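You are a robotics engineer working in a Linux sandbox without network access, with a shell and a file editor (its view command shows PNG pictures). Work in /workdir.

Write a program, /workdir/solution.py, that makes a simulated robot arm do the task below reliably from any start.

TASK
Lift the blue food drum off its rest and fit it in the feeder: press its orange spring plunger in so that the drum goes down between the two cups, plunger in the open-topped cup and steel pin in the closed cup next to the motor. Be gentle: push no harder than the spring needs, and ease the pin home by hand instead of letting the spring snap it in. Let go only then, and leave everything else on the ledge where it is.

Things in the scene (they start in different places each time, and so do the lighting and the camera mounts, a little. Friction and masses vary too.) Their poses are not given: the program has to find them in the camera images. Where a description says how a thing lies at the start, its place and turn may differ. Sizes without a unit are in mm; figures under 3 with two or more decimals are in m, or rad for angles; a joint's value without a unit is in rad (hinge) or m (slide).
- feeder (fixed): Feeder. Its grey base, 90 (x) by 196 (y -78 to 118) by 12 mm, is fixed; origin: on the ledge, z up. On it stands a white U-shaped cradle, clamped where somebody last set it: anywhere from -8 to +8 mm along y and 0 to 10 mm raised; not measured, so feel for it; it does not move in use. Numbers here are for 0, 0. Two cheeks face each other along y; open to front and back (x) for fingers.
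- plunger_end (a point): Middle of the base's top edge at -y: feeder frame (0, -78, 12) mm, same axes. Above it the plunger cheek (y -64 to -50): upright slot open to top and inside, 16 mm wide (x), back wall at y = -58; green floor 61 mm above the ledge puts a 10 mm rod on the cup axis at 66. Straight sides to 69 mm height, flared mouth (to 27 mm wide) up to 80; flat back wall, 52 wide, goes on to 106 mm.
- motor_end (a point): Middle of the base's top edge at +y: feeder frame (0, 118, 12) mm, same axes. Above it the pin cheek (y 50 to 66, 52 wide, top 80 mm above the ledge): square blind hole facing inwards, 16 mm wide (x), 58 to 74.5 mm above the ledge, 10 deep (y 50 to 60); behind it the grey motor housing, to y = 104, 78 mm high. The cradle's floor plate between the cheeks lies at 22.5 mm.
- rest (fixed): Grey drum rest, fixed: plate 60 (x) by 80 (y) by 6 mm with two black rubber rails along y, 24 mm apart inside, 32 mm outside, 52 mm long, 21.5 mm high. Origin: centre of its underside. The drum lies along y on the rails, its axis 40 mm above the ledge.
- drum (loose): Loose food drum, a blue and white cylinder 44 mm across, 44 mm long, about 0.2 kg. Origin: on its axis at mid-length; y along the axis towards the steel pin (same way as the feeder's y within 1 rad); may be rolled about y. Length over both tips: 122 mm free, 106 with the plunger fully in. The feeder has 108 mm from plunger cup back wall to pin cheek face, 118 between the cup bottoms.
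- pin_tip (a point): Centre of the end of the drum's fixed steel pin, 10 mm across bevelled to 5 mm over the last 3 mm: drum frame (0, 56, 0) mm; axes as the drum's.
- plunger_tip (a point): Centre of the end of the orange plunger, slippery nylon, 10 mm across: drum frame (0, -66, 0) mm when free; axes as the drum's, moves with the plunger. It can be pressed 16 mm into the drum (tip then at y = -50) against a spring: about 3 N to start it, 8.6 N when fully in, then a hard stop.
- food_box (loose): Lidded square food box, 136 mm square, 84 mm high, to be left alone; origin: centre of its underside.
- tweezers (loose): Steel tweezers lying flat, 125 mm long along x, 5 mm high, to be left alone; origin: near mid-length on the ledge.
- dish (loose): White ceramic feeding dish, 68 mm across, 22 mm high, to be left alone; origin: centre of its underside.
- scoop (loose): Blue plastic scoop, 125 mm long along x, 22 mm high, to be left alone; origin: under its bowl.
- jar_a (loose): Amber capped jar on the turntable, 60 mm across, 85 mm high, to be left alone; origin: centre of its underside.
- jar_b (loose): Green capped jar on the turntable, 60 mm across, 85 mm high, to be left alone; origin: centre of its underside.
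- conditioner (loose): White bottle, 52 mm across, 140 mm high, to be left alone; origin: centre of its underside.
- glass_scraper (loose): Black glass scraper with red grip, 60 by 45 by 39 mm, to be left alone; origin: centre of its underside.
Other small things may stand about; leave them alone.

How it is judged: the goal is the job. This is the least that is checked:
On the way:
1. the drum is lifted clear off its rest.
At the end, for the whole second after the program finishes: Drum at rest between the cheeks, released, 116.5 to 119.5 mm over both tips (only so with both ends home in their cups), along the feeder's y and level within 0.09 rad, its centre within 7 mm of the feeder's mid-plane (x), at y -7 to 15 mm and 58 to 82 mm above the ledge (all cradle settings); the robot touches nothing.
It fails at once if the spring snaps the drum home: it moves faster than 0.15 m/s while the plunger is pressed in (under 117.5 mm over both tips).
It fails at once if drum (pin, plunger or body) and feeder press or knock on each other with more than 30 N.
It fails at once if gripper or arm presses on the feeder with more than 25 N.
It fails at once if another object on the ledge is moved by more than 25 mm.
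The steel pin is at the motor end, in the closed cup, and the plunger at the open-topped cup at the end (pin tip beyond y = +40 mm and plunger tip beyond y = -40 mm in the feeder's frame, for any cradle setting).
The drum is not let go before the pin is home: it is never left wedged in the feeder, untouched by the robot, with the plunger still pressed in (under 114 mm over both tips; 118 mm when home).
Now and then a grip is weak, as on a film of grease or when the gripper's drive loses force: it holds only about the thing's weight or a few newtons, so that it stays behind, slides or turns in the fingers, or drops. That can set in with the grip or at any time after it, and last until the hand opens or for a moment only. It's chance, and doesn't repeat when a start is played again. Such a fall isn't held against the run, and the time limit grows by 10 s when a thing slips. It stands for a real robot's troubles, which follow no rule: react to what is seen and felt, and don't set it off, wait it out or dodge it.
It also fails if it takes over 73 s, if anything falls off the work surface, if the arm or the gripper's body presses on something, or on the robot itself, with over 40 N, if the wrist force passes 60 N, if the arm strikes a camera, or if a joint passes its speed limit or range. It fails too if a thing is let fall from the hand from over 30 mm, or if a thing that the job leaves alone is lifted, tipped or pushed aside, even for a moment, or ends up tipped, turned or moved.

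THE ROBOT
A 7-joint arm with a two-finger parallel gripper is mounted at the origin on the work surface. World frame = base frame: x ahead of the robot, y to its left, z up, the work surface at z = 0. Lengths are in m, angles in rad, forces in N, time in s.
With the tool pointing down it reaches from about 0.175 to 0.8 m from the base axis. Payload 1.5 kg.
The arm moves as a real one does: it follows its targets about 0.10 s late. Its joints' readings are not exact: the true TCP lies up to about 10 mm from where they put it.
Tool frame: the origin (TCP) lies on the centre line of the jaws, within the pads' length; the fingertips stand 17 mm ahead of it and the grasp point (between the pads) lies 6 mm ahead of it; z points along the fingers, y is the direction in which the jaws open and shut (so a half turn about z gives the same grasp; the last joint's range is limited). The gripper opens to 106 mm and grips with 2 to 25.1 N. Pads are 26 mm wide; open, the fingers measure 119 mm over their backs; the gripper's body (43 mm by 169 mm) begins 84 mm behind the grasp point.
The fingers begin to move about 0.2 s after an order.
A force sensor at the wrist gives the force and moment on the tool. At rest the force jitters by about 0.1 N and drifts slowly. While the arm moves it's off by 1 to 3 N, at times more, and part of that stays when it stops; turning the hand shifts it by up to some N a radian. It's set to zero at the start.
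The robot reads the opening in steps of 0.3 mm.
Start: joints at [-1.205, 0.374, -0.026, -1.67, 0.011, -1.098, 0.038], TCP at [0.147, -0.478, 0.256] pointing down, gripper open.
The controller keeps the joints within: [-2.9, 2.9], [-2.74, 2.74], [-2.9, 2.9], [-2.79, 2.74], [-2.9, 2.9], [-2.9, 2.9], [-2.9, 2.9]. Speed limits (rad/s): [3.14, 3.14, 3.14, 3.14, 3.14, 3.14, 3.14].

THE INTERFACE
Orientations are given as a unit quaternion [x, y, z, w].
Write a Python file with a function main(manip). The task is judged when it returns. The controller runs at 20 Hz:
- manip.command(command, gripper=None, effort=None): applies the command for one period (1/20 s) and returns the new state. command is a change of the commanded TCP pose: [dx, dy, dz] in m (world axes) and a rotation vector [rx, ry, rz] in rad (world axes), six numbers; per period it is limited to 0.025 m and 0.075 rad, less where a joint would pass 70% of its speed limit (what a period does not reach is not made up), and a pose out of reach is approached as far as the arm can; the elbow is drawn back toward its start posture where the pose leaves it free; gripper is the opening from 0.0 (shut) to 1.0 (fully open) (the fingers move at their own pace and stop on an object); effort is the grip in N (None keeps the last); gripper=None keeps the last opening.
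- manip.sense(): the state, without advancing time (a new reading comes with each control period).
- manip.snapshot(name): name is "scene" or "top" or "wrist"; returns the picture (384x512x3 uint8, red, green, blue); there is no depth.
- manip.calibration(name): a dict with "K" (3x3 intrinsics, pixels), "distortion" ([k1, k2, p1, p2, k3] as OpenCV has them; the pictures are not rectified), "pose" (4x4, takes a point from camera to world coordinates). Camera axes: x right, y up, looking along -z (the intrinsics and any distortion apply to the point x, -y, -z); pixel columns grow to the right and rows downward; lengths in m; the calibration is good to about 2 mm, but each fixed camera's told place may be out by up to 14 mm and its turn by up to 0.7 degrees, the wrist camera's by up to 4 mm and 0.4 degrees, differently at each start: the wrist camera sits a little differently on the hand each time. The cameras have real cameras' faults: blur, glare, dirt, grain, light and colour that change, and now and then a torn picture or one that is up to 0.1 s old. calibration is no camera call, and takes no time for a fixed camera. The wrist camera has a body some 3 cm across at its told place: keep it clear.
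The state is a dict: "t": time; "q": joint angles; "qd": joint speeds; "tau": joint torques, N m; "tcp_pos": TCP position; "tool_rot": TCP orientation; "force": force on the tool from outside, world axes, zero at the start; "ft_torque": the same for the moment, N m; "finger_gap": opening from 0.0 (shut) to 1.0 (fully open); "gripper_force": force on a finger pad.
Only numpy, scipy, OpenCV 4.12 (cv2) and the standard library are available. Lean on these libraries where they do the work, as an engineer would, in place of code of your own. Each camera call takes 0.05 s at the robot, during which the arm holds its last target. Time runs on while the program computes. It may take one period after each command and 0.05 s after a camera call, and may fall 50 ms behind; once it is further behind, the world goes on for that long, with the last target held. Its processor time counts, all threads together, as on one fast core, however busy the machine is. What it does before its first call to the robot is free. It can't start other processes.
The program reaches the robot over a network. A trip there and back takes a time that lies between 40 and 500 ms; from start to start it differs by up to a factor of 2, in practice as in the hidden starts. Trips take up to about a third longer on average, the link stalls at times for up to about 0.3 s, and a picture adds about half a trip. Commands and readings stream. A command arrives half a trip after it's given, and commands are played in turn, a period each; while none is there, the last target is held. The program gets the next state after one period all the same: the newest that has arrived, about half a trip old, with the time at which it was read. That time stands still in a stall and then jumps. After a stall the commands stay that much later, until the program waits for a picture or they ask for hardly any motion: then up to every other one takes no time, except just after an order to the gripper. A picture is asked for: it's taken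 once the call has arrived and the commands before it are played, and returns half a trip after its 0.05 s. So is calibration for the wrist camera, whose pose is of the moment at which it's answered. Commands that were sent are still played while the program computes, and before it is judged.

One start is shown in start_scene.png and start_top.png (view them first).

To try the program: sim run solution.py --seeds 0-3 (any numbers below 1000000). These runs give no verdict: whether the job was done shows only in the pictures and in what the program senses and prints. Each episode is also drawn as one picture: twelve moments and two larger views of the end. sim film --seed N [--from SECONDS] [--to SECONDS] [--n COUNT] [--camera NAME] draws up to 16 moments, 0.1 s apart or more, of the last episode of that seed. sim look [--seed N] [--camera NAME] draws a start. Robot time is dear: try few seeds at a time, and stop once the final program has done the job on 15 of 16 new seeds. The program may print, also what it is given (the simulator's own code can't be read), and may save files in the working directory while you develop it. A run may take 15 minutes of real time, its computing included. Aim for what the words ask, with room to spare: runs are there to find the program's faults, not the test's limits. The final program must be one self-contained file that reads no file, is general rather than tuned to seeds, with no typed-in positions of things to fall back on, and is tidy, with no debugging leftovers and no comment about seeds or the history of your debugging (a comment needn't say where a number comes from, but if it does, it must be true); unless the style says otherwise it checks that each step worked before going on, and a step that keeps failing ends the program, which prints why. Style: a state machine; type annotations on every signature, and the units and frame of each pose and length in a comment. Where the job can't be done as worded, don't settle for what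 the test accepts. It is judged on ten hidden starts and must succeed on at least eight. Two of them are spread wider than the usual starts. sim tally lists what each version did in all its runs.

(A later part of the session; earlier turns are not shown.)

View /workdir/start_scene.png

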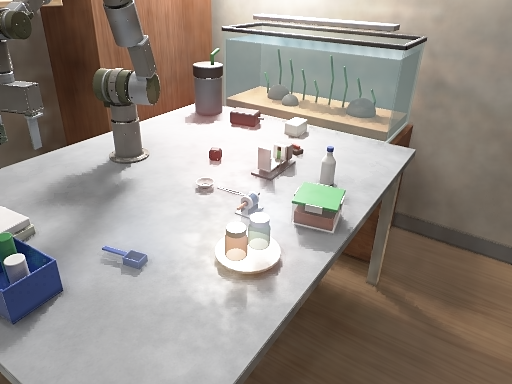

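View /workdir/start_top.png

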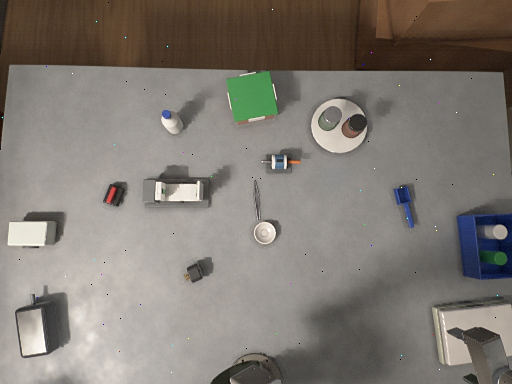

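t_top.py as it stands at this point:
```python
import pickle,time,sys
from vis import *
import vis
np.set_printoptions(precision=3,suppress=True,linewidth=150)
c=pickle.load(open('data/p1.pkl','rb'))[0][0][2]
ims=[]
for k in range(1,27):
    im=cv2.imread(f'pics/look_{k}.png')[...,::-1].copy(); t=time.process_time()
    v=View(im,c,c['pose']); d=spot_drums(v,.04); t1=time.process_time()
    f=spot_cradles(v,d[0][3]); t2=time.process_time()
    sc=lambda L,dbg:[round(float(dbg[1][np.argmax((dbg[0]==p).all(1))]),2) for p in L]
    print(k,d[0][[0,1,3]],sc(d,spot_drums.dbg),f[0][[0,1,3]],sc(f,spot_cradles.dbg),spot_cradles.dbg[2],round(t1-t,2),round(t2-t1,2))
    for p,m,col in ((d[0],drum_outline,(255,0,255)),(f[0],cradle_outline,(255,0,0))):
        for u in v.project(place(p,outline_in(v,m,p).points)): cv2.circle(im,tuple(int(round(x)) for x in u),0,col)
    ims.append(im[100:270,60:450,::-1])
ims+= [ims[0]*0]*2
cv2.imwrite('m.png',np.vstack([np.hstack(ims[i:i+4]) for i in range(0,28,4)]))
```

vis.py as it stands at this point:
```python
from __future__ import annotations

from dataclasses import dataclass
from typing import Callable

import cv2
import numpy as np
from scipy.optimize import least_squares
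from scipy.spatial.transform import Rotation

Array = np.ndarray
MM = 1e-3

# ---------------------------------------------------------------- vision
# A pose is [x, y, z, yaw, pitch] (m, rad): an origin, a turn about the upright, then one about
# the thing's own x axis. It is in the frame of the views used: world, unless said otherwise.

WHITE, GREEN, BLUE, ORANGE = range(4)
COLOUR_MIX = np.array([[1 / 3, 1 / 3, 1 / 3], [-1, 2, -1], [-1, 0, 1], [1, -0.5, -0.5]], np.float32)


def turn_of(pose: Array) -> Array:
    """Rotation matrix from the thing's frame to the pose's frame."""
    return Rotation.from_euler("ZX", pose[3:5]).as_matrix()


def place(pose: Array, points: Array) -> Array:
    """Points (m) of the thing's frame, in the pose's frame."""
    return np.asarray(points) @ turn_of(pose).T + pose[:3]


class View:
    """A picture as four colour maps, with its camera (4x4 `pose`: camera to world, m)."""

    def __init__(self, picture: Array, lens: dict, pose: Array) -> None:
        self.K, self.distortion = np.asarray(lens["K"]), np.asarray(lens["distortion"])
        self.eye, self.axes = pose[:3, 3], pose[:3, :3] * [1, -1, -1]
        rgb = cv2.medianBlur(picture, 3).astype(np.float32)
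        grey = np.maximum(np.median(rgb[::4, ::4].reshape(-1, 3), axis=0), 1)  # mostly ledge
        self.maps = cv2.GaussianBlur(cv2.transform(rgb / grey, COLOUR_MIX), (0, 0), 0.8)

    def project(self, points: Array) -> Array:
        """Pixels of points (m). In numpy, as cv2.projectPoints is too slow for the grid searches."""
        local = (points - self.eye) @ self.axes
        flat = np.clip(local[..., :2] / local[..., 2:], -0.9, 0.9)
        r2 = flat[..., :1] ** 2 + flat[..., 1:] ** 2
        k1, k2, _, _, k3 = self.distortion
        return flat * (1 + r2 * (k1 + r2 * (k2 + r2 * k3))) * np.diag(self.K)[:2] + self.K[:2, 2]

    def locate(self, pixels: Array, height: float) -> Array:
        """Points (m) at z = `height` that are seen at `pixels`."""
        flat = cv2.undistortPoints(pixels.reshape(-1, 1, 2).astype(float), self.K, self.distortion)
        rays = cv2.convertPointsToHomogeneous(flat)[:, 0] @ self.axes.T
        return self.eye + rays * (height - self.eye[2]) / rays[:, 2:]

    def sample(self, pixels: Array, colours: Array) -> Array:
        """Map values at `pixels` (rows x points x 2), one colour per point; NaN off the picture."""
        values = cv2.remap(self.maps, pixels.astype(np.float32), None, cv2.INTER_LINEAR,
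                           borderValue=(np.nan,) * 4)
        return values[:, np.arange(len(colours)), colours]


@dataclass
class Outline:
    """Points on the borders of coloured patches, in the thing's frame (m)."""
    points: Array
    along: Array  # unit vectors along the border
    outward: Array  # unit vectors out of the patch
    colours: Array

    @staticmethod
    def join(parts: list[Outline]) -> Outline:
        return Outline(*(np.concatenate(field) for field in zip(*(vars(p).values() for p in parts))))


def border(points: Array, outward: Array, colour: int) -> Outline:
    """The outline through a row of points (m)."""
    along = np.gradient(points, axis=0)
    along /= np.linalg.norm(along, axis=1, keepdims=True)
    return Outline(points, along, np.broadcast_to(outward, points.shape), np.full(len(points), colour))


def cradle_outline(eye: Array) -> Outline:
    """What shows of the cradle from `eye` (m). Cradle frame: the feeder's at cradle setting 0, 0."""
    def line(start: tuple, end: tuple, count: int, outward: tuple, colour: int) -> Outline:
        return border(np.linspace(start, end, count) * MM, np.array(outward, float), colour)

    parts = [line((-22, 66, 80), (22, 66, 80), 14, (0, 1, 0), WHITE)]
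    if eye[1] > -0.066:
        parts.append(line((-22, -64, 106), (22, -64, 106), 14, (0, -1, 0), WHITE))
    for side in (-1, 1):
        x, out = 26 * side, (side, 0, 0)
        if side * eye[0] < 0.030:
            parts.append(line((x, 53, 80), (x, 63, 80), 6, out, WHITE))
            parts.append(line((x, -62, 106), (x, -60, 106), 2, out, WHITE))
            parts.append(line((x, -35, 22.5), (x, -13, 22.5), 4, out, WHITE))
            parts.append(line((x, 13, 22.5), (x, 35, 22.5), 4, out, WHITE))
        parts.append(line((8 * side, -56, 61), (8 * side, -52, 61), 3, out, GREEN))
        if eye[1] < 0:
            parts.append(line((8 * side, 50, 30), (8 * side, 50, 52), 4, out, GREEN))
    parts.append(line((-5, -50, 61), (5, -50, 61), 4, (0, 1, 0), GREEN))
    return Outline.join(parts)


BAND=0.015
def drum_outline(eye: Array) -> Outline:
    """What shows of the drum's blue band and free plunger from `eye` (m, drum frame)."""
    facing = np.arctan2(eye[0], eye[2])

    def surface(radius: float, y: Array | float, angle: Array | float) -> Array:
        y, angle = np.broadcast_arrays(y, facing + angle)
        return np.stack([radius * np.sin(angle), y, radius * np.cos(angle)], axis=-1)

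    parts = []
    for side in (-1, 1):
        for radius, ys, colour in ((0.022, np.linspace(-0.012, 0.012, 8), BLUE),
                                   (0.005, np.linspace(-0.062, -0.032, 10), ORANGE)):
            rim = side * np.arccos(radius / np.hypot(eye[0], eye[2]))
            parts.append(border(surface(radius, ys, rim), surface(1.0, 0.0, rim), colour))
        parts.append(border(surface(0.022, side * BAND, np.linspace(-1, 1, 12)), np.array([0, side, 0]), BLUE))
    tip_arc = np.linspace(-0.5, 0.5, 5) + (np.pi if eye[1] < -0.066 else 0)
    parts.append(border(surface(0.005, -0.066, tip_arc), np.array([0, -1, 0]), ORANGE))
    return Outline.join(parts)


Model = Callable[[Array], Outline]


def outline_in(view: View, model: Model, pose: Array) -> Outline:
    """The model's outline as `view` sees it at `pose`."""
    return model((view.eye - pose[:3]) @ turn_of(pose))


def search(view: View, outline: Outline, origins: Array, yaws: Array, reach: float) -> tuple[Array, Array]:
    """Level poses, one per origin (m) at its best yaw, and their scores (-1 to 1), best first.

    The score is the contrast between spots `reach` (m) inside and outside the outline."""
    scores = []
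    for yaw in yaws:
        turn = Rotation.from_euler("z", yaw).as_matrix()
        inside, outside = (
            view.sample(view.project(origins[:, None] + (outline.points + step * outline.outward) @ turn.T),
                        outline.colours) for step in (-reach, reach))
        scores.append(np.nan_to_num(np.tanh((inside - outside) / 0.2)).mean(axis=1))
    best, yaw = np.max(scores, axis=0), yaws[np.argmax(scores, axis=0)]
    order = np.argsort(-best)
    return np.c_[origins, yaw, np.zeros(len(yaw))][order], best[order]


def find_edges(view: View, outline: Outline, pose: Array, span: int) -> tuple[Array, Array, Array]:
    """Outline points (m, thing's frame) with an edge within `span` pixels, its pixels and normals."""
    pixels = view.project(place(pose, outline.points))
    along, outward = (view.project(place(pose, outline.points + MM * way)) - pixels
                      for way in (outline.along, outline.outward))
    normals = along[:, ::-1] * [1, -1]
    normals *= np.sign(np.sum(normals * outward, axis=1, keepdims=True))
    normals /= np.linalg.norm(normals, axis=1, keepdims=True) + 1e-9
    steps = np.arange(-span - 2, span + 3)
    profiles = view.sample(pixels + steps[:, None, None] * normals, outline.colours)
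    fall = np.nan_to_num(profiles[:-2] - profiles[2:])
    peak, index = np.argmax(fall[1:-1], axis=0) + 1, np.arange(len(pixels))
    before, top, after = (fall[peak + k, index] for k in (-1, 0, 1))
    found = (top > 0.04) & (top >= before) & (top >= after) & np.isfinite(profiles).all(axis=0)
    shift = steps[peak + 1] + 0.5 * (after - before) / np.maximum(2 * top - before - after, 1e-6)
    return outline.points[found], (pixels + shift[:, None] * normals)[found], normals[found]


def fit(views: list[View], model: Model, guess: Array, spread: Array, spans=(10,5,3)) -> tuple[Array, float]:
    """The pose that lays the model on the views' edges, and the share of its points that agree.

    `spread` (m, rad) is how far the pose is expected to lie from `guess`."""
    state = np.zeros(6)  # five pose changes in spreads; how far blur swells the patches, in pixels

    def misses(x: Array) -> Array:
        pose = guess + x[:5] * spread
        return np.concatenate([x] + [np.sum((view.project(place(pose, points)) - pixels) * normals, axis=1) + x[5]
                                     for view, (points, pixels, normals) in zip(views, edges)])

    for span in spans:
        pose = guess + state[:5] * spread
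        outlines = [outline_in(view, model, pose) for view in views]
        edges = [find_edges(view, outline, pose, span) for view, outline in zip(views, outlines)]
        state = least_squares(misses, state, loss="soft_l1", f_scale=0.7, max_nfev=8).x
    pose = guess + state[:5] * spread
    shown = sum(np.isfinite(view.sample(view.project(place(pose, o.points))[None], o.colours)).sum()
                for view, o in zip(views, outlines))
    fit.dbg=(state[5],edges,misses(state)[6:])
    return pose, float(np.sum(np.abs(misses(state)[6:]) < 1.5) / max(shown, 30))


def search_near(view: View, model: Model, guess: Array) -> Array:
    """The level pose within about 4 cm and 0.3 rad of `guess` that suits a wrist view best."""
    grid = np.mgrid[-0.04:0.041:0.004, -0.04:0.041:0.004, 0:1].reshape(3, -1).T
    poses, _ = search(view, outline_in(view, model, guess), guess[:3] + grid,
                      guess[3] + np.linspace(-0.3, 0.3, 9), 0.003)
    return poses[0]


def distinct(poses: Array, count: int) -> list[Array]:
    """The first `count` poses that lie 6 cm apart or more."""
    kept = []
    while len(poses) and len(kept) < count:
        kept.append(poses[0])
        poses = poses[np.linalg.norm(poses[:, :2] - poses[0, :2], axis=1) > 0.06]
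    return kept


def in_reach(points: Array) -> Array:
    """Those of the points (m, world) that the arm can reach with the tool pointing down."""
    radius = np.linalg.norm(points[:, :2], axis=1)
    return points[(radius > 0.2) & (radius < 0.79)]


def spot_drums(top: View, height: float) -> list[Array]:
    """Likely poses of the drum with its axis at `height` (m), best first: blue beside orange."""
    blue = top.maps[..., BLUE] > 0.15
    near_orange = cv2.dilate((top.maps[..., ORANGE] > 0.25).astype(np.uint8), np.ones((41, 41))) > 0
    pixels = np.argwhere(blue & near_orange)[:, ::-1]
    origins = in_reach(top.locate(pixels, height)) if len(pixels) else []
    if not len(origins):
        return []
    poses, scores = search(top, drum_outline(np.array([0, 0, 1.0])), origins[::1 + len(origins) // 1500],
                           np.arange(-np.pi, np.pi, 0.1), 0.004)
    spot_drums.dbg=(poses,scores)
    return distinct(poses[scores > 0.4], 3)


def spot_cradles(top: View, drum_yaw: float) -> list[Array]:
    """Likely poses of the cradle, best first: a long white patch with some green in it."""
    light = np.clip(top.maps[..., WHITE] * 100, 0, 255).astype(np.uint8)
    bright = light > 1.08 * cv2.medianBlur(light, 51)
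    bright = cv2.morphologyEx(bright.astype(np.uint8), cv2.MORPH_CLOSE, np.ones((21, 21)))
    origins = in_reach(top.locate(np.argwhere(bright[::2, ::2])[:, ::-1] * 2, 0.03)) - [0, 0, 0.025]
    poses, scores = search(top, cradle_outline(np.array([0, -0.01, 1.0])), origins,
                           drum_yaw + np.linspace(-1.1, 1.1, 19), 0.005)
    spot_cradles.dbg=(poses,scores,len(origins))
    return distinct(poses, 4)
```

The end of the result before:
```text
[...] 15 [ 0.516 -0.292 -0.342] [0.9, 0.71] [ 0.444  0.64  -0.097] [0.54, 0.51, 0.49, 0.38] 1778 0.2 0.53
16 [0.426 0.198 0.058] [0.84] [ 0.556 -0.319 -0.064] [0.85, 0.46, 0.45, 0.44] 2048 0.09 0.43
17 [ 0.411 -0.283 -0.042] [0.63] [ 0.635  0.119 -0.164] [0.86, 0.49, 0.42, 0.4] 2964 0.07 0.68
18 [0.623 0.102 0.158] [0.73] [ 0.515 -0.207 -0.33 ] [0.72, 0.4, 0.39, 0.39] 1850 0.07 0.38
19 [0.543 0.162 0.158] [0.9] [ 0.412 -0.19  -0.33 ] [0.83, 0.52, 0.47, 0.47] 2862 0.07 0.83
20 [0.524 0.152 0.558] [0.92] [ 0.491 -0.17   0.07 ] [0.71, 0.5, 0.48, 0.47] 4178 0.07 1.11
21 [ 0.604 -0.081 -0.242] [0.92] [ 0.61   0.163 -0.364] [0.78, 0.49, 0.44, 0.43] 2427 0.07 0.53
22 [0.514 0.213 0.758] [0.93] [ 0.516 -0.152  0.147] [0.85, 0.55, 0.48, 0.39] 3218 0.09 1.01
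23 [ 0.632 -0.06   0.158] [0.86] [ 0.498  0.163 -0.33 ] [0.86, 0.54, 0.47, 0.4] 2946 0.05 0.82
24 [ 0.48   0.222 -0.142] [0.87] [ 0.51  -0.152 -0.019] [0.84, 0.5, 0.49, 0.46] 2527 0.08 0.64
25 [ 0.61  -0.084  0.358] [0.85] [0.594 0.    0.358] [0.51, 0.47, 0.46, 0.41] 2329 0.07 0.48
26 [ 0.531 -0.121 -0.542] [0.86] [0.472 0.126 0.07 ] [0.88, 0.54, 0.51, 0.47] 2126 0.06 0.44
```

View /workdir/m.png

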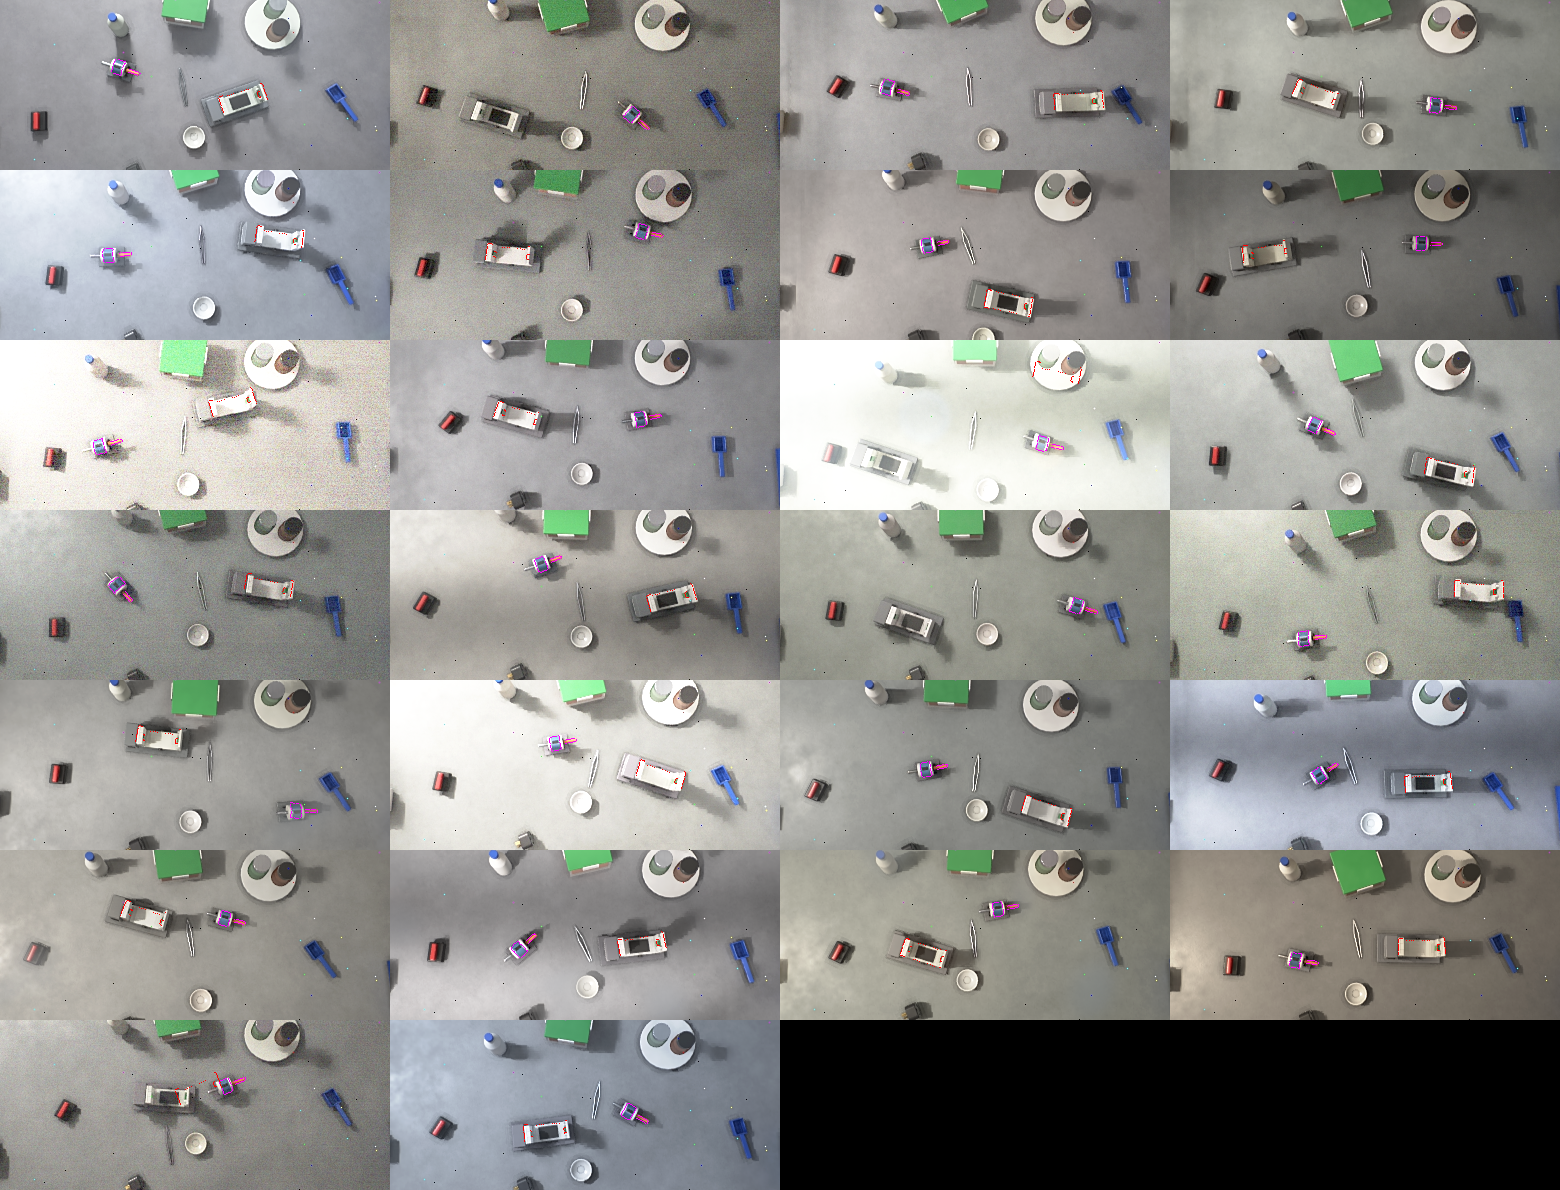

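```bash
cd /workdir; python3 - <<'E'
s=open('vis.py').read()
i=s.index('def spot_cradles')
s=s[:i]+'''def spot_cradles(top: View, drum_yaw: float) -> list[Array]:
    """Likely poses of the cradle, best first: a long white patch with some green in it."""
    outline = cradle_outline(np.array([0, -0.01, 1.0]))
    busy = cv2.morphologyEx(top.maps[..., WHITE], cv2.MORPH_GRADIENT, np.ones((17, 17))) > 0.15
    origins = in_reach(top.locate(np.argwhere(busy[::3, ::3])[:, ::-1] * 3, 0.005))
    rough, _ = search(top, outline.thinned(2), origins, drum_yaw + np.linspace(-1.1, 1.1, 12), 0.008)
    found = [search_near(top, cradle_outline, pose, 0.012, 0.004) for pose in distinct(rough, 12, 0.03)]
    found.sort(key=lambda item: -item[1])
    spot_cradles.dbg=(np.array([f[0] for f in found]),np.array([f[1] for f in found]),len(origins))
    return distinct(np.array([pose for pose, _ in found]), 3, 0.06)
'''
i=s.index('def search_near'); j=s.index('def in_reach')
s=s[:i]+'''def search_near(view: View, model: Model, guess: Array, within: float, reach: float) -> tuple[Array, float]:
    """The best level pose up to `within` (m) and 0.3 rad from `guess`, and its score."""
    steps = np.arange(-within, within + 1e-6, reach)
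    grid = np.stack(np.meshgrid(steps, steps, 0.0), axis=-1).reshape(-1, 3)
    poses, scores = search(view, outline_in(view, model, guess), guess[:3] + grid,
                           guess[3] + np.linspace(-0.3, 0.3, 9), reach)
    return poses[0], scores[0]


def distinct(poses: Array, count: int, apart: float) -> list[Array]:
    """The first `count` poses that lie `apart` (m) from each other."""
    kept = []
    while len(poses) and len(kept) < count:
        kept.append(poses[0])
        poses = poses[np.linalg.norm(poses[:, :2] - poses[0, :2], axis=1) > apart]
    return kept


'''+s[j:]
s=s.replace("scores > 0.4], 3)","scores > 0.4], 3, 0.06)").replace("/ 0.2)).mean","/ 0.12)).mean")
s=s.replace('''    @staticmethod
    def join''','''    def thinned(self, stride: int) -> Outline:
        return Outline(*(field[::stride] for field in vars(self).values()))

    @staticmethod
    def join''')
open('vis.py','w').write(s)
E
OMP_NUM_THREADS=1 python3 t_top.py
cat > t_w.py <<'E'
import pickle,time,sys
from vis import *
np.set_printoptions(precision=2,suppress=True,linewidth=150)
U=np.array([1e3,1e3,1e3,1e3,1e3]); ims=[]
def draw(im,v,m,p,e):
    im=cv2.resize(im[...,::-1],None,fx=2,fy=2)
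    for u in v.project(place(p,outline_in(v,m,p).points)): cv2.circle(im,tuple(int(round(x*2+.5)) for x in u),2,(0,0,255),-1)
    for u in e[1]: cv2.circle(im,tuple(int(round(x*2+.5)) for x in u),1,(0,255,255),-1)
    return im[:,250:800]
for k in (1,2,3):
    out=pickle.load(open(f'data/p{k}.pkl','rb'))[0]
    V=[View(o[1],o[2],o[2]['pose']) for o in out]
    d=spot_drums(V[0],.04)[0]; f=spot_cradles(V[0],d[3])[0]
    row=[]
    for m,g,idx in ((cradle_outline,f,(3,4,5)),(drum_outline,d,(6,7))):
        t=time.process_time()
        p,s=search_near(V[idx[0]],m,g,.04,.004); print(k,g*U,p*U,s,time.process_time()-t)
        sp=np.array([.01,.01,.01,.1,.003])
        for ii in [[i] for i in idx]+[idx]:
            t=time.process_time()
            q,s=fit([V[i] for i in ii],m,p,sp); print('  ',ii,q*U,round(s,2),round(fit.dbg[0],2),np.median(abs(fit.dbg[2])).round(2),round(time.process_time()-t,2))
        for n in ((0,2) if len(idx)==3 else (1,)): row.append(draw(out[idx[n]][1],V[idx[n]],m,q,fit.dbg[1][n]))
    ims.append(np.hstack(row))
cv2.imwrite('m.png',np.vstack(ims[:2]));cv2.imwrite('m2.png',ims[2])
E
OMP_NUM_THREADS=1 python3 t_w.py
```

View /workdir/m.png

```text
1 [ 0.61   0.248 -0.242] [0.92] [ 0.503 -0.126  0.258] [0.87, 0.61, 0.61] 4930 0.1 0.66
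2 [ 0.461 -0.127 -0.742] [0.98] [ 0.461  0.275 -0.317] [0.75, 0.66, 0.57] 5218 0.11 0.71
3 [ 0.552  0.278 -0.242] [0.91] [ 0.495 -0.284 -0.017] [0.93, 0.61, 0.57] 4896 0.09 0.65
4 [ 0.487 -0.198 -0.142] [0.93] [ 0.524  0.159 -0.317] [0.83, 0.58, 0.52] 4976 0.1 0.55
5 [0.558 0.275 0.058] [0.92] [ 0.6   -0.238 -0.192] [0.96, 0.57, 0.52] 4739 0.1 0.52
6 [ 0.624 -0.165 -0.242] [0.96] [ 0.554  0.239 -0.142] [0.8, 0.63, 0.62] 6052 0.1 0.76
7 [0.587 0.158 0.158] [0.98] [ 0.407 -0.084 -0.192] [0.99, 0.52, 0.51] 4694 0.1 0.61
8 [ 0.586 -0.16  -0.042] [0.96] [0.56  0.308 0.133] [0.84, 0.63, 0.58] 5358 0.1 0.67
9 [0.494 0.301 0.258] [0.86] [ 0.615 -0.096  0.158] [0.89, 0.47, 0.47] 4687 0.11 0.5
10 [ 0.568 -0.156  0.158] [0.94] [ 0.583  0.216 -0.342] [0.77, 0.59, 0.55] 4790 0.09 0.63
11 [ 0.493 -0.189 -0.242] [0.76] [ 0.141 -0.53  -1.492] [0.52, 0.52, 0.37] 4278 0.07 0.61
12 [ 0.556  0.165 -0.442] [0.95] [ 0.413 -0.228 -0.267] [0.94, 0.61, 0.55] 5508 0.11 0.64
13 [ 0.589  0.251 -0.842] [0.97] [ 0.568 -0.204 -0.217] [0.98, 0.6, 0.55] 4540 0.11 0.48
14 [0.656 0.146 0.358] [0.95] [ 0.535 -0.236  0.183] [0.93, 0.53, 0.53] 5280 0.13 0.5
15 [ 0.516 -0.292 -0.342] [0.97, 0.8] [ 0.476  0.208 -0.367] [0.76, 0.62, 0.6] 4572 0.19 0.43
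16 [0.426 0.198 0.058] [0.94] [ 0.56  -0.319 -0.117] [0.98, 0.69, 0.53] 4876 0.09 0.4
17 [ 0.411 -0.286 -0.042] [0.8] [ 0.637  0.115 -0.142] [0.92, 0.61, 0.57] 4721 0.07 0.36
18 [0.623 0.102 0.158] [0.9] [ 0.516 -0.206 -0.342] [0.92, 0.54, 0.48] 4604 0.08 0.44
19 [0.543 0.162 0.158] [0.97] [ 0.409 -0.186 -0.342] [0.98, 0.6, 0.52] 4821 0.07 0.47
20 [0.524 0.152 0.558] [0.98] [ 0.493 -0.167 -0.017] [0.94, 0.56, 0.55] 7391 0.07 0.66
21 [ 0.604 -0.081 -0.242] [0.99] [ 0.614  0.163 -0.342] [0.81, 0.6, 0.52] 4698 0.07 0.37
22 [0.514 0.213 0.758] [0.99] [ 0.52  -0.153  0.058] [0.99, 0.62, 0.6] 7092 0.07 0.66
23 [ 0.632 -0.06   0.158] [0.96] [ 0.499  0.167 -0.342] [0.9, 0.6, 0.53] 4749 0.07 0.52
24 [ 0.48   0.222 -0.242] [0.96] [ 0.512 -0.149 -0.067] [1.0, 0.61, 0.48] 5342 0.1 0.55
25 [ 0.61  -0.078  0.358] [0.94] [ 0.58   0.092 -0.067] [0.94, 0.69, 0.61] 4713 0.09 0.39
26 [ 0.531 -0.121 -0.542] [0.96] [0.474 0.125 0.083] [0.85, 0.61, 0.61] 4821 0.06 0.46
1 [ 502.89 -126.16    5.    258.41    0.  ] [ 506.89 -150.16    5.    258.41    0.  ] 0.6301459 0.035518356999999945
   [3] [ 508.21 -150.55    5.41  295.36   -0.34] 0.96 0.46 0.26 0.01
   [4] [ 506.91 -148.92   -3.6   289.78   -0.17] 1.0 2.45 0.22 0.01
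   [5] [ 506.57 -148.37    0.17  287.79    0.96] 0.92 0.35 0.22 0.01
   (3, 4, 5) [ 507.46 -149.16    0.83  293.04    0.43] 0.88 1.08 0.52 0.02
1 [ 610.43  247.8    40.   -241.59    0.  ] [ 626.43  219.8    40.   -391.59    0.  ] 0.8172173 0.028672981000000042
   [6] [ 630.51  221.42   14.07 -353.92   -0.34] 0.76 0.61 0.93 0.01
   [7] [ 629.68  221.85   24.19 -362.91   -0.42] 0.73 0.16 0.67 0.01
   (6, 7) [ 629.31  221.63   24.86 -352.9    -0.48] 0.71 0.36 0.72 0.02
2 [ 469.46  253.67    5.   -266.59    0.  ] [ 457.46  241.67    5.   -341.59    0.  ] 0.76210666 0.051931073999999855
   [3] [ 458.22  240.91    1.97 -307.02    0.4 ] 0.93 0.41 0.38 0.02
   [4] [ 458.26  241.81    0.91 -309.34   -0.22] 1.0 1.24 0.19 0.02
   [5] [ 457.6   242.1     3.93 -313.43   -0.07] 1.0 -0.73 0.24 0.01
   (3, 4, 5) [ 458.25  241.03    4.67 -309.04   -0.08] 0.83 0.1 0.4 0.03
2 [ 483.52 -155.1    40.   -641.59    0.  ] [ 467.52 -159.1    40.   -716.59    0.  ] 0.9189123 0.04454625199999995
   [6] [ 469.69 -159.19   21.21 -718.88   -0.51] 0.75 0.17 1.06 0.02
   [7] [ 470.72 -158.69   26.66 -719.54   -1.32] 0.57 0.33 1.35 0.02
   (6, 7) [ 469.48 -160.03   31.56 -717.41   -0.99] 0.71 -0.03 0.68 0.03
3 [ 498.62 -294.76    5.     58.41    0.  ] [ 490.62 -294.76    5.     58.41    0.  ] 0.9982118 0.05251440299999999
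   [3] [ 489.75 -295.15    9.6    42.01   -1.64] 0.95 -0.31 0.39 0.02
   [4] [ 490.01 -296.67   14.24   36.71   -0.5 ] 0.96 -1.05 0.36 0.02
   [5] [ 489.86 -294.62   10.66   28.28    0.47] 0.59 -1.22 0.31 0.02
   (3, 4, 5) [ 489.91 -294.98   10.12   39.22    0.18] 0.78 -0.43 0.49 0.04
3 [ 530.73  274.06   40.   -241.59    0.  ] [ 526.73  274.06   40.   -166.59    0.  ] 0.99640644 0.04145790299999996
   [6] [ 525.82  272.34   36.53 -186.51   -0.49] 0.78 -0.29 0.46 0.02
   [7] [ 526.87  277.93   25.19 -187.21   -1.64] 0.65 0.5 1.16 0.02
   (6, 7) [ 525.96  272.34   37.18 -185.61 -111.74] 0.78 -0.68 0.68 0.03
```

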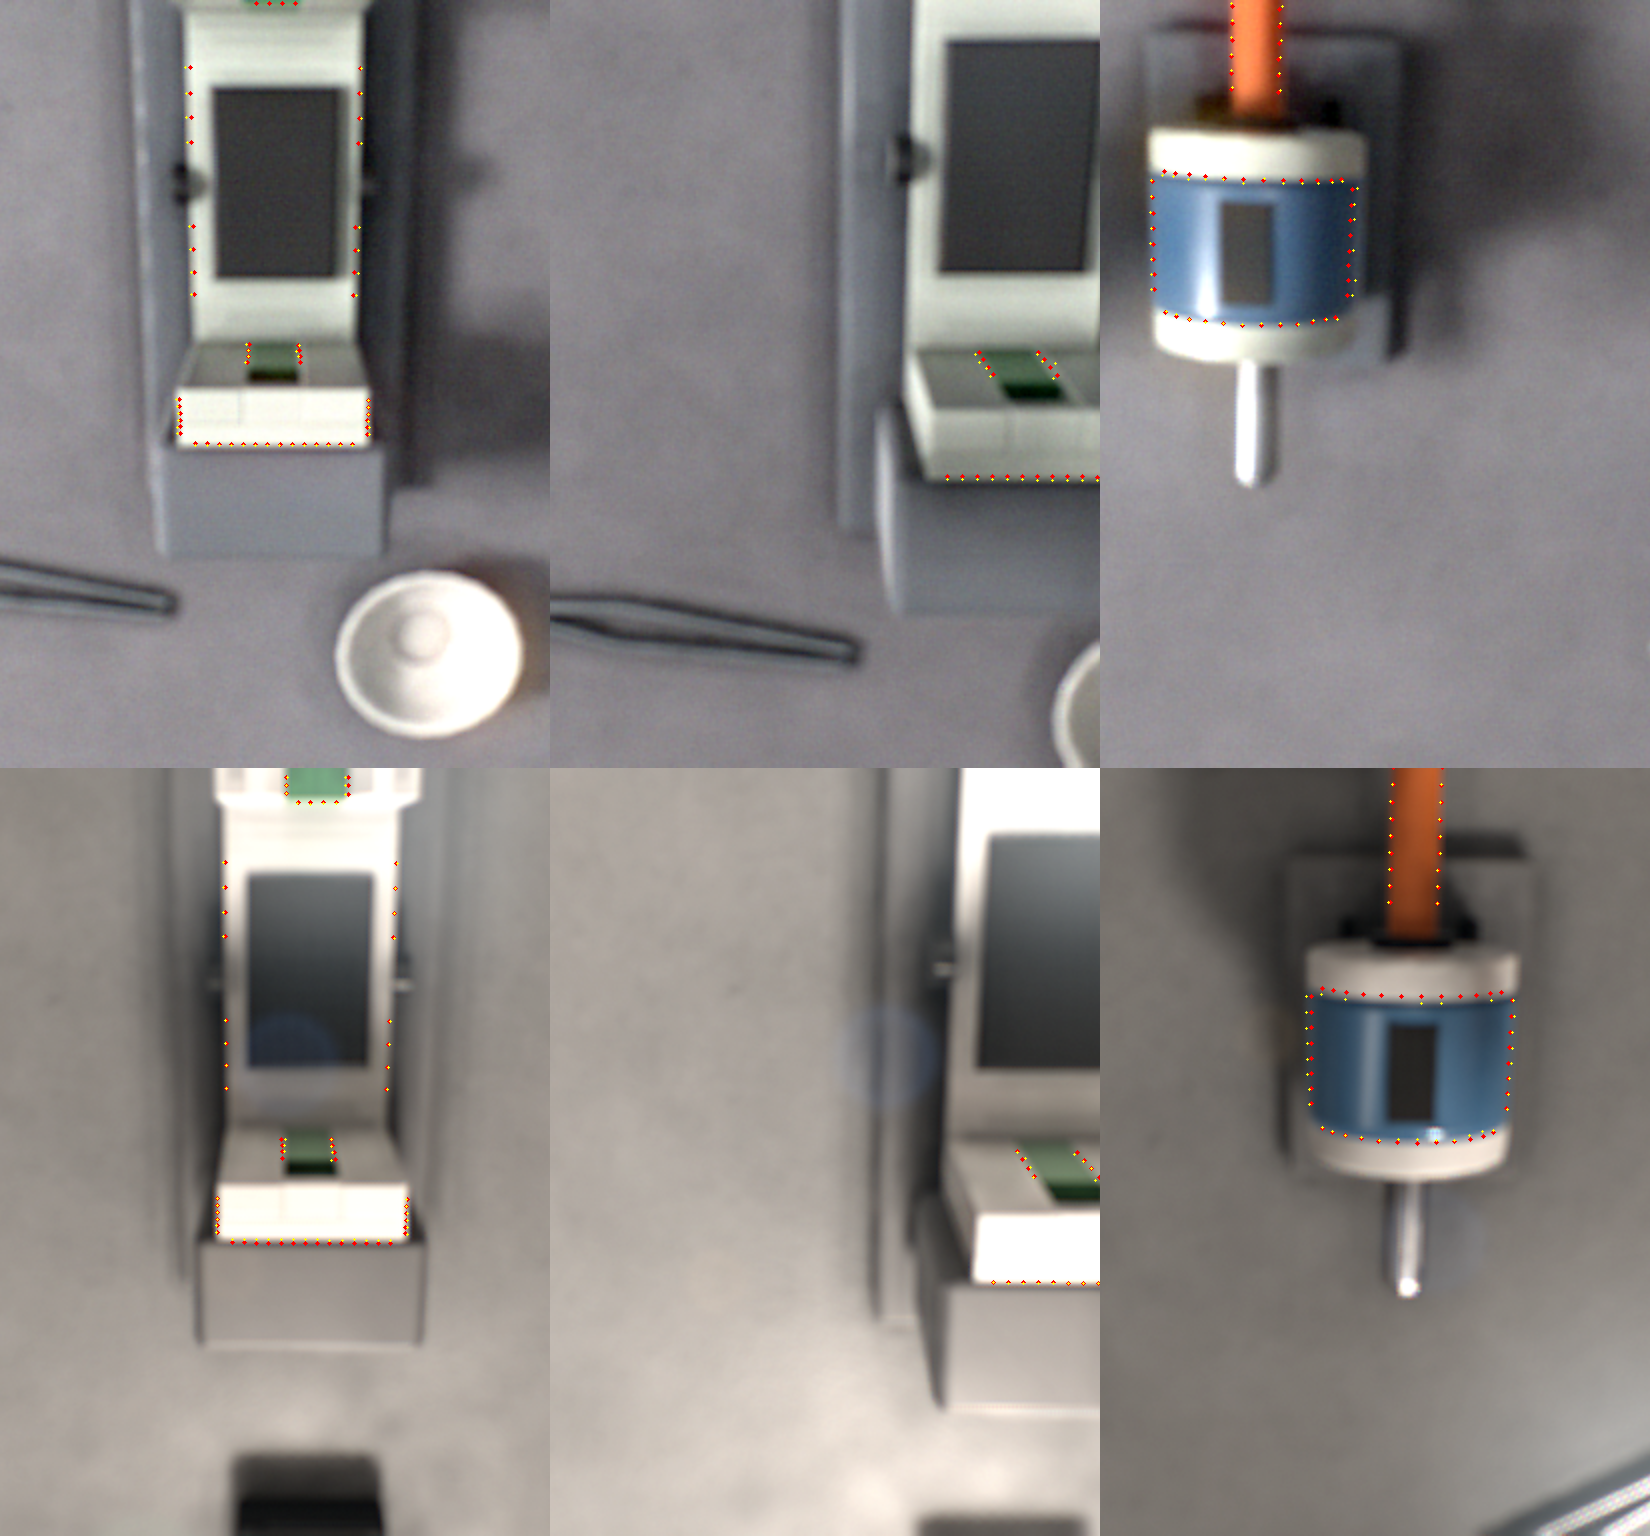

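```bash
cd /workdir; python3 - <<'E'
s=open('vis.py').read()
s=s.replace('''        return np.concatenate([x] + [np.sum((view.project(place(pose, points)) - pixels) * normals, axis=1) + x[5]
                                     for view, (points, pixels, normals) in zip(views, edges)])
''','''        return x[5] + np.concatenate([np.sum((view.project(place(pose, points)) - pixels) * normals, axis=1)
                                      for view, (points, pixels, normals) in zip(views, edges)])

    def cost(x: Array) -> Array:
        miss = misses(x)
        return np.r_[x, miss / (1 + (miss / 0.7) ** 2) ** 0.3]  # stray edges count less; the prior in full
''')
s=s.replace('least_squares(misses, state, loss="soft_l1", f_scale=0.7, max_nfev=8)','least_squares(cost, state, max_nfev=10)').replace("misses(state)[6:]","misses(state)")
s=s.replace("/ 0.12)).mean","/ 0.06)).mean").replace("np.ones((17, 17))) > 0.15","np.ones((17, 17))) > 0.1")
open('vis.py','w').write(s)
E
OMP_NUM_THREADS=1 python3 t_top.py | cut -c1-120
cat > rec.py <<'E'

import pickle as _pk, os as _os, traceback as _tb
class _Rec:
    def __init__(s,m): s.m=m; s.log=[]; s.pics=[]; s.cal={}; s.cmd=np.zeros(6)
    def command(s,c,gripper=None,effort=None):
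        r=s.m.command(c,gripper=gripper,effort=effort); s.cmd=s.cmd+c; s.log.append((s.cmd,r,gripper)); return r
    def sense(s): return s.m.sense()
    def snapshot(s,n):
        im=s.m.snapshot(n); s.pics.append((n,im,s.m.sense())); return im
    def calibration(s,n):
        c=s.m.calibration(n); s.cal.setdefault(n,(c,s.m.sense())); return c
_main=main
def main(manip):
    np.set_printoptions(precision=2,suppress=True,linewidth=170)
    r=_Rec(manip)
    try: _main(r)
    except Exception: print(_tb.format_exc())
    im=[p[1] for p in r.pics if p[0]=='top'][0]
    import glob
    sm=lambda a:cv2.resize(a,(64,48),interpolation=cv2.INTER_AREA).astype(int)
    key=min(glob.glob('pics/look_*.png'),key=lambda f:np.abs(sm(cv2.imread(f)[...,::-1])-sm(im)).mean())[10:-4]
    _pk.dump((r.log,r.pics,r.cal),open(f'data/r{key}.pkl','wb')); print('saved',key)
E
cat > exp.py <<'E'

class Arm:
    def __init__(self, manip):
        self.manip=manip
        self.lens={n:manip.calibration(n) for n in ('top','wrist')}
        self.state=manip.sense(); s=self.state
        self.pos=s['tcp_pos'].copy(); x=Rotation.from_quat(s['tool_rot']).apply([1,0,0]); self.yaw=np.arctan2(x[0],-x[1])
        self.mount=np.linalg.inv(self.tool())@self.lens['wrist']['pose']
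    def tool(self):
        T=np.eye(4); T[:3,:3]=Rotation.from_quat(self.state['tool_rot']).as_matrix(); T[:3,3]=self.state['tcp_pos']; return T
    def step(self,d=np.zeros(3),w=0.,**k):
        self.pos=self.pos+d; self.yaw+=w; self.state=self.manip.command(np.r_[d,0,0,w],**k)
    def hold(self,t,**k):
        for _ in range(round(t*20)): self.step(**k)
    def move(self,p,yaw,v=.3):
        d=p-self.pos; w=yaw-self.yaw; L=np.linalg.norm(d)
        n=int(20*max(1.5*L/v,1.5*abs(w)/1.,np.sqrt(6*L/1.0),.3)); u=np.linspace(0,1,n+1)
        for k in np.diff(u*u*(3-2*u)): self.step(d*k,w*k)
    def line(self,d,v):
        n=int(np.ceil(np.linalg.norm(d)/v*20))
        for _ in range(n): self.step(d/n)
    def look(self):
        self.hold(.4); im=self.manip.snapshot('wrist'); self.state=self.manip.sense()
        return View(im,self.lens['wrist'],self.tool()@self.mount)
U=1e3
def main(manip):
    a=Arm(manip); top=View(manip.snapshot('top'),a.lens['top'],a.lens['top']['pose'])
    d=spot_drums(top,.04)[0]; f=spot_cradles(top,d[3])[0]
    sp=np.array([.01,.01,.01,.1,.003])
    a.move(place(f,[0,.01,.21]),f[3]); V=[a.look()]
    f,s=search_near(V[0],cradle_outline,f,.04,.004); f,s=fit(V,cradle_outline,f,sp); print(f*U,s)
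    for o in ([0,.10,.14],[0,.022,.14]):
        a.move(place(f,o),f[3]); V.append(a.look())
    f,s=fit(V,cradle_outline,f,sp); print('cradle',f*U,s,fit.dbg[0])
    a.move(place(f,[0,.022,.17]),f[3])
    a.move(place(d,[0,.0,.13]),d[3]); V=[a.look()]
    d,s=search_near(V[0],drum_outline,d,.04,.004); d,s=fit(V,drum_outline,d,sp); print(d*U,s)
    for o in ([0,-.04,.06],[0,.015,.06]):
        a.move(place(d,o),d[3]); V.append(a.look())
    d,s=fit(V,drum_outline,d,sp); print('drum',d*U,s,fit.dbg[0])
    a.hold(.05,gripper=.7)
    a.move(place(d,[0,0,.04]),d[3]); a.move(place(d,[0,0,.006]),d[3],.08); a.look()
    a.hold(1.2,gripper=0,effort=25); print(a.state['finger_gap']*106,a.state['gripper_force'],a.state['force'])
    def inhand(g):
        v=a.look(); hand=np.r_[a.state['tcp_pos'],a.yaw,0]
        g0=np.r_[place(hand,g[:3]),a.yaw+g[3],g[4]]
        p,s=fit([v],drum_outline,g0,np.array([.004,.004,.004,.02,.02]),(16,6,3))
        h=np.r_[(p[:3]-hand[:3])@turn_of(hand),p[3]-a.yaw,p[4]]; print('held',h*U,s,fit.dbg[0],a.state['force'],a.state['t']); return h
    h=inhand(np.array([0,0,-.006,0,0]))
    a.move(a.pos+[0,0,.125],a.yaw); h=inhand(h)
    a.move(place(f,np.array([0,.016,.16])-h[:3]),f[3]-h[3]); 
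    a.move(place(f,np.array([0,.016,.092])-h[:3]),f[3]-h[3],.1); inhand(h)
    Rf=turn_of(f); bias=a.pos-a.state['tcp_pos']; F0=a.state['force']
    def rep(n): print(n,((a.state['tcp_pos']-f[:3])@Rf+h[:3])*U,((a.pos-bias-f[:3])@Rf+h[:3])*U,(a.state['force']-F0)@Rf)
    for i in range(11):
        a.line(Rf@[0,-.002,0],.008); rep('p')
    a.look(); rep('pressed')
    for i in range(4):
        a.line(Rf@[0,-.001,0],.008); a.hold(.5); rep('p')
        if ((a.state['force']-F0)@Rf)[1]>11: break
    a.line(Rf@[0,.002,0],.008); a.look(); rep('back')
    a.line(Rf@[0,.02,0],.02); a.look(); rep('free')
    print(a.state['t'])
E
cat vis.py exp.py rec.py > dev.py; sim run dev.py --seeds 3,11
```

```text
1 [ 0.61   0.248 -0.342] [0.98] [ 0.503 -0.122  0.283] [0.91, 0.67, 0.63] 5427 0.08 0.49
2 [ 0.461 -0.127 -0.742] [1.0] [ 0.461  0.271 -0.317] [0.79, 0.75, 0.71] 7827 0.07 0.65
3 [ 0.552  0.278 -0.242] [0.96] [ 0.491 -0.284 -0.017] [0.99, 0.65, 0.63] 6077 0.05 0.53
4 [ 0.487 -0.198 -0.142] [0.99] [ 0.524  0.159 -0.317] [0.93, 0.62, 0.55] 6187 0.07 0.43
5 [0.555 0.278 0.058] [0.97] [ 0.6   -0.238 -0.117] [0.98, 0.63, 0.62] 5136 0.06 0.43
6 [ 0.624 -0.168 -0.242] [1.0] [ 0.554  0.235 -0.217] [0.88, 0.73, 0.67] 8139 0.06 0.64
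7 [0.587 0.158 0.158] [1.0] [ 0.407 -0.084 -0.192] [1.0, 0.55, 0.53] 5831 0.06 0.47
8 [ 0.586 -0.163 -0.042] [0.99] [0.564 0.308 0.133] [0.91, 0.62, 0.55] 6999 0.06 0.54
9 [0.494 0.301 0.258] [0.97] [ 0.615 -0.096  0.158] [0.98, 0.69, 0.65] 5392 0.07 0.47
10 [ 0.568 -0.156  0.158] [0.99] [ 0.587  0.216 -0.267] [0.86, 0.67, 0.64] 5899 0.06 0.51
11 [ 0.493 -0.189 -0.242] [0.92] [ 0.442  0.274 -0.342] [0.7, 0.59, 0.45] 5485 0.04 0.44
12 [ 0.559  0.165 -0.542] [0.99] [ 0.413 -0.228 -0.242] [0.98, 0.68, 0.63] 6136 0.08 0.47
13 [ 0.586  0.254 -0.742] [0.99] [ 0.568 -0.204 -0.167] [1.0, 0.68, 0.66] 6174 0.07 0.55
14 [0.656 0.146 0.258] [1.0] [ 0.535 -0.239  0.233] [0.98, 0.71, 0.62] 8131 0.09 0.67
15 [ 0.516 -0.292 -0.242] [1.0, 0.86] [ 0.474  0.206 -0.342] [0.87, 0.67, 0.63] 5154 0.2 0.44
16 [0.426 0.198 0.058] [0.99] [ 0.56  -0.315 -0.117] [1.0, 0.75, 0.65] 6025 0.09 0.44
17 [ 0.411 -0.286  0.058] [0.95] [ 0.637  0.119 -0.167] [0.99, 0.68, 0.63] 5928 0.07 0.53
18 [0.623 0.102 0.158] [0.99] [ 0.516 -0.206 -0.342] [0.99, 0.59, 0.55] 5100 0.08 0.48
19 [0.54  0.165 0.258] [1.0] [ 0.413 -0.187 -0.317] [1.0, 0.64, 0.62] 5775 0.07 0.5
20 [0.528 0.155 0.458] [1.0] [ 0.493 -0.167 -0.042] [0.97, 0.65, 0.62] 9327 0.07 0.79
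21 [ 0.604 -0.081 -0.242] [1.0] [ 0.614  0.163 -0.342] [0.91, 0.66, 0.6] 5459 0.08 0.51
22 [0.514 0.216 0.658] [1.0] [ 0.52  -0.153  0.083] [1.0, 0.63, 0.63] 9302 0.07 0.8
23 [ 0.632 -0.06   0.158] [1.0] [ 0.5    0.164 -0.342] [0.96, 0.6, 0.59] 5687 0.08 0.52
24 [ 0.48   0.225 -0.142] [0.99] [ 0.512 -0.149 -0.042] [1.0, 0.7, 0.59] 6329 0.08 0.54
25 [ 0.607 -0.081  0.358] [0.99] [ 0.58   0.092 -0.067] [0.99, 0.77, 0.69] 5793 0.07 0.53
26 [ 0.531 -0.121 -0.542] [0.99] [0.474 0.125 0.083] [0.92, 0.7, 0.64] 5575 0.07 0.5
seed 3: ran (31.49 s, 1.22 s of it while the program computed)
  peaks (forces smoothed over 0.04 s; joint_speed as a share of its limit): {'wrist_N': 8.43, 'joint_speed': 0.25}
  printed:
    [ 489.79 -295.26    9.85   38.63    0.13] 0.828125
    cradle [ 489.79 -294.77    9.35   44.66   -1.65] 0.8409090909090909 -0.26301210162864963
    [ 527.33  279.49   23.17 -187.36   -0.39] 0.7538461538461538
    drum [ 526.54  277.78   31.41 -183.57   -0.82] 0.6470588235294118 0.2676002957096597
    43.653236459709376 24.999539852142334 [ 2.77 -0.48 -1.18]
    held [ -0.02  -2.99   3.15  -1.14 -28.68] 0.8035714285714286 -0.7171577508080837 [ 3.61 -0.81 -0.95] 15.5167
    held [  0.17  -2.38   0.97  -3.96 -46.75] 0.8070175438596491 -0.5147895889171897 [-0.17 -0.24 -3.01] 16.875
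    held [  0.03  -3.26   1.46  -0.2  -57.84] 0.8596491228070176 -1.26792160024015 [ 0.01 -0.17 -2.51] 21.1583
    p [-1.39 15.19 91.87] [-1.02 13.5  92.23] [0.16 0.05 0.31]
    p [-1.42 12.41 92.08] [-1.02 11.5  92.23] [0.14 0.03 0.09]
    p [-1.07 10.51 92.13] [-1.02  9.5  92.23] [ 0.1   0.12 -0.24]
    p [-0.99  9.1  92.06] [-1.02  7.5  92.23] [-0.17  0.89  0.2 ]
    p [-0.86  8.65 91.73] [-1.02  5.5  92.23] [-0.14  3.09  0.91]
    p [-0.87  5.84 91.82] [-1.02  3.5  92.23] [0.21 4.16 0.36]
    p [-0.87  3.53 91.89] [-1.02  1.5  92.23] [ 0.35  5.18 -0.24]
    p [-0.86  1.77 91.87] [-1.02 -0.5  92.23] [ 0.64  5.71 -0.36]
    p [-0.83  0.24 91.81] [-1.02 -2.5  92.23] [-0.01  6.27 -0.06]
    p [-0.81 -1.33 91.76] [-1.02 -4.5  92.23] [0.01 6.56 0.04]
    p [-0.78 -2.87 91.71] [-1.02 -6.5  92.23] [-0.25  7.48  0.64]
    pressed [-0.77 -3.6  91.67] [-1.02 -6.5  92.23] [-0.04  7.54  0.76]
    p [-0.75 -4.35 91.64] [-1.02 -7.5  92.23] [-0.15  7.65  0.77]
    p [-0.74 -5.12 91.62] [-1.02 -8.5  92.23] [-0.21  8.05  0.94]
    p [-0.72 -5.87 91.59] [-1.02 -9.5  92.23] [-0.13  8.19  1.05]
    p [-0.71 -6.64 91.57] [ -1.02 -10.5   92.23] [-0.39  8.28  1.05]
    back [-0.59 -6.04 91.43] [-1.02 -8.5  92.23] [-0.81  8.1   1.44]
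    free [-1.15 10.01 92.64] [-1.02 11.5  92.23] [ 0.63 -0.04  0.18]
    29.9333
    saved 3
seed 11: ran (32.27 s, 0.99 s of it while the program computed)
  peaks (forces smoothed over 0.04 s; joint_speed as a share of its limit): {'wrist_N': 9.34, 'joint_speed': 0.39}
  printed:
    [ 446.69  267.54    0.66 -346.01    0.05] 0.875
    cradle [ 447.62  269.03   -0.66 -344.27   -1.68] 0.7556818181818182 0.10159937462469393
    [ 502.93 -195.05   31.05 -341.63   -0.18] 0.676923076923077
    drum [ 503.3  -196.     35.84 -339.51   -0.66] 0.4973544973544973 -0.7406678545164069
    43.653236459709376 24.999950230121613 [ 4.54 -1.42  0.24]
    held [ -0.81   2.51  -3.98  -7.87 -13.26] 0.6428571428571429 -0.8491963223457579 [ 4.66 -1.3   0.64] 17.2583
    held [ -1.05   2.81  -5.98  -0.93 -22.87] 0.8070175438596491 -0.765989352110728 [-0.26  0.13 -2.07] 18.7167
    held [ -0.91   1.86  -5.53  -3.2  -54.31] 0.7894736842105263 -0.8516612412380773 [-0.25  0.12 -2.08] 22.6333
    p [-0.58 14.75 92.08] [-0.97 13.06 92.1 ] [ 0.15 -0.22  0.02]
    p [-0.86 12.58 91.67] [-0.97 11.06 92.1 ] [ 0.23 -0.21  0.06]
    p [-0.96 10.67 92.09] [-0.97  9.06 92.1 ] [-0.13  0.15 -0.03]
    p [-1.08  9.36 92.24] [-0.97  7.06 92.1 ] [-0.43  1.11 -0.11]
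    p [-1.09  8.99 92.48] [-0.97  5.06 92.1 ] [-0.46  3.41 -0.31]
    p [-0.99  5.94 92.34] [-0.97  3.06 92.1 ] [-0.53  4.31 -0.56]
    p [-0.94  3.55 92.28] [-0.97  1.06 92.1 ] [-0.92  5.26 -0.54]
    p [-0.93  1.9  92.32] [-0.97 -0.94 92.1 ] [-1.1   5.31 -0.55]
    p [-0.95  0.5  92.38] [-0.97 -2.94 92.1 ] [-1.08  5.83 -1.12]
    p [-0.98 -0.98 92.45] [-0.97 -4.94 92.1 ] [-0.59  6.26 -1.35]
    p [-1.   -2.42 92.51] [-0.97 -6.94 92.1 ] [-0.79  6.4  -1.4 ]
    pressed [-0.9  -3.56 92.57] [-0.97 -6.94 92.1 ] [-0.82  7.14 -1.19]
    p [-0.83 -4.41 92.57] [-0.97 -7.94 92.1 ] [-1.38  7.28 -1.2 ]
    p [-0.81 -5.14 92.6 ] [-0.97 -8.94 92.1 ] [-1.2   7.65 -1.37]
    p [-0.8  -5.89 92.62] [-0.97 -9.94 92.1 ] [-1.35  8.13 -1.53]
    p [-0.83 -6.56 92.64] [ -0.97 -10.94  92.1 ] [-1.31  8.4  -1.45]
    back [-0.91 -5.54 92.93] [-0.97 -8.94 92.1 ] [-0.96  7.9  -1.81]
    free [-0.4   9.38 92.05] [-0.97 11.06 92.1 ] [0.23 0.47 0.54]
    30.8333
    saved 11
seed 3 drawn, picture: /workdir/pics/film_6_3.png
seed 11 drawn, picture: /workdir/pics/film_6_11.png
2 run
```

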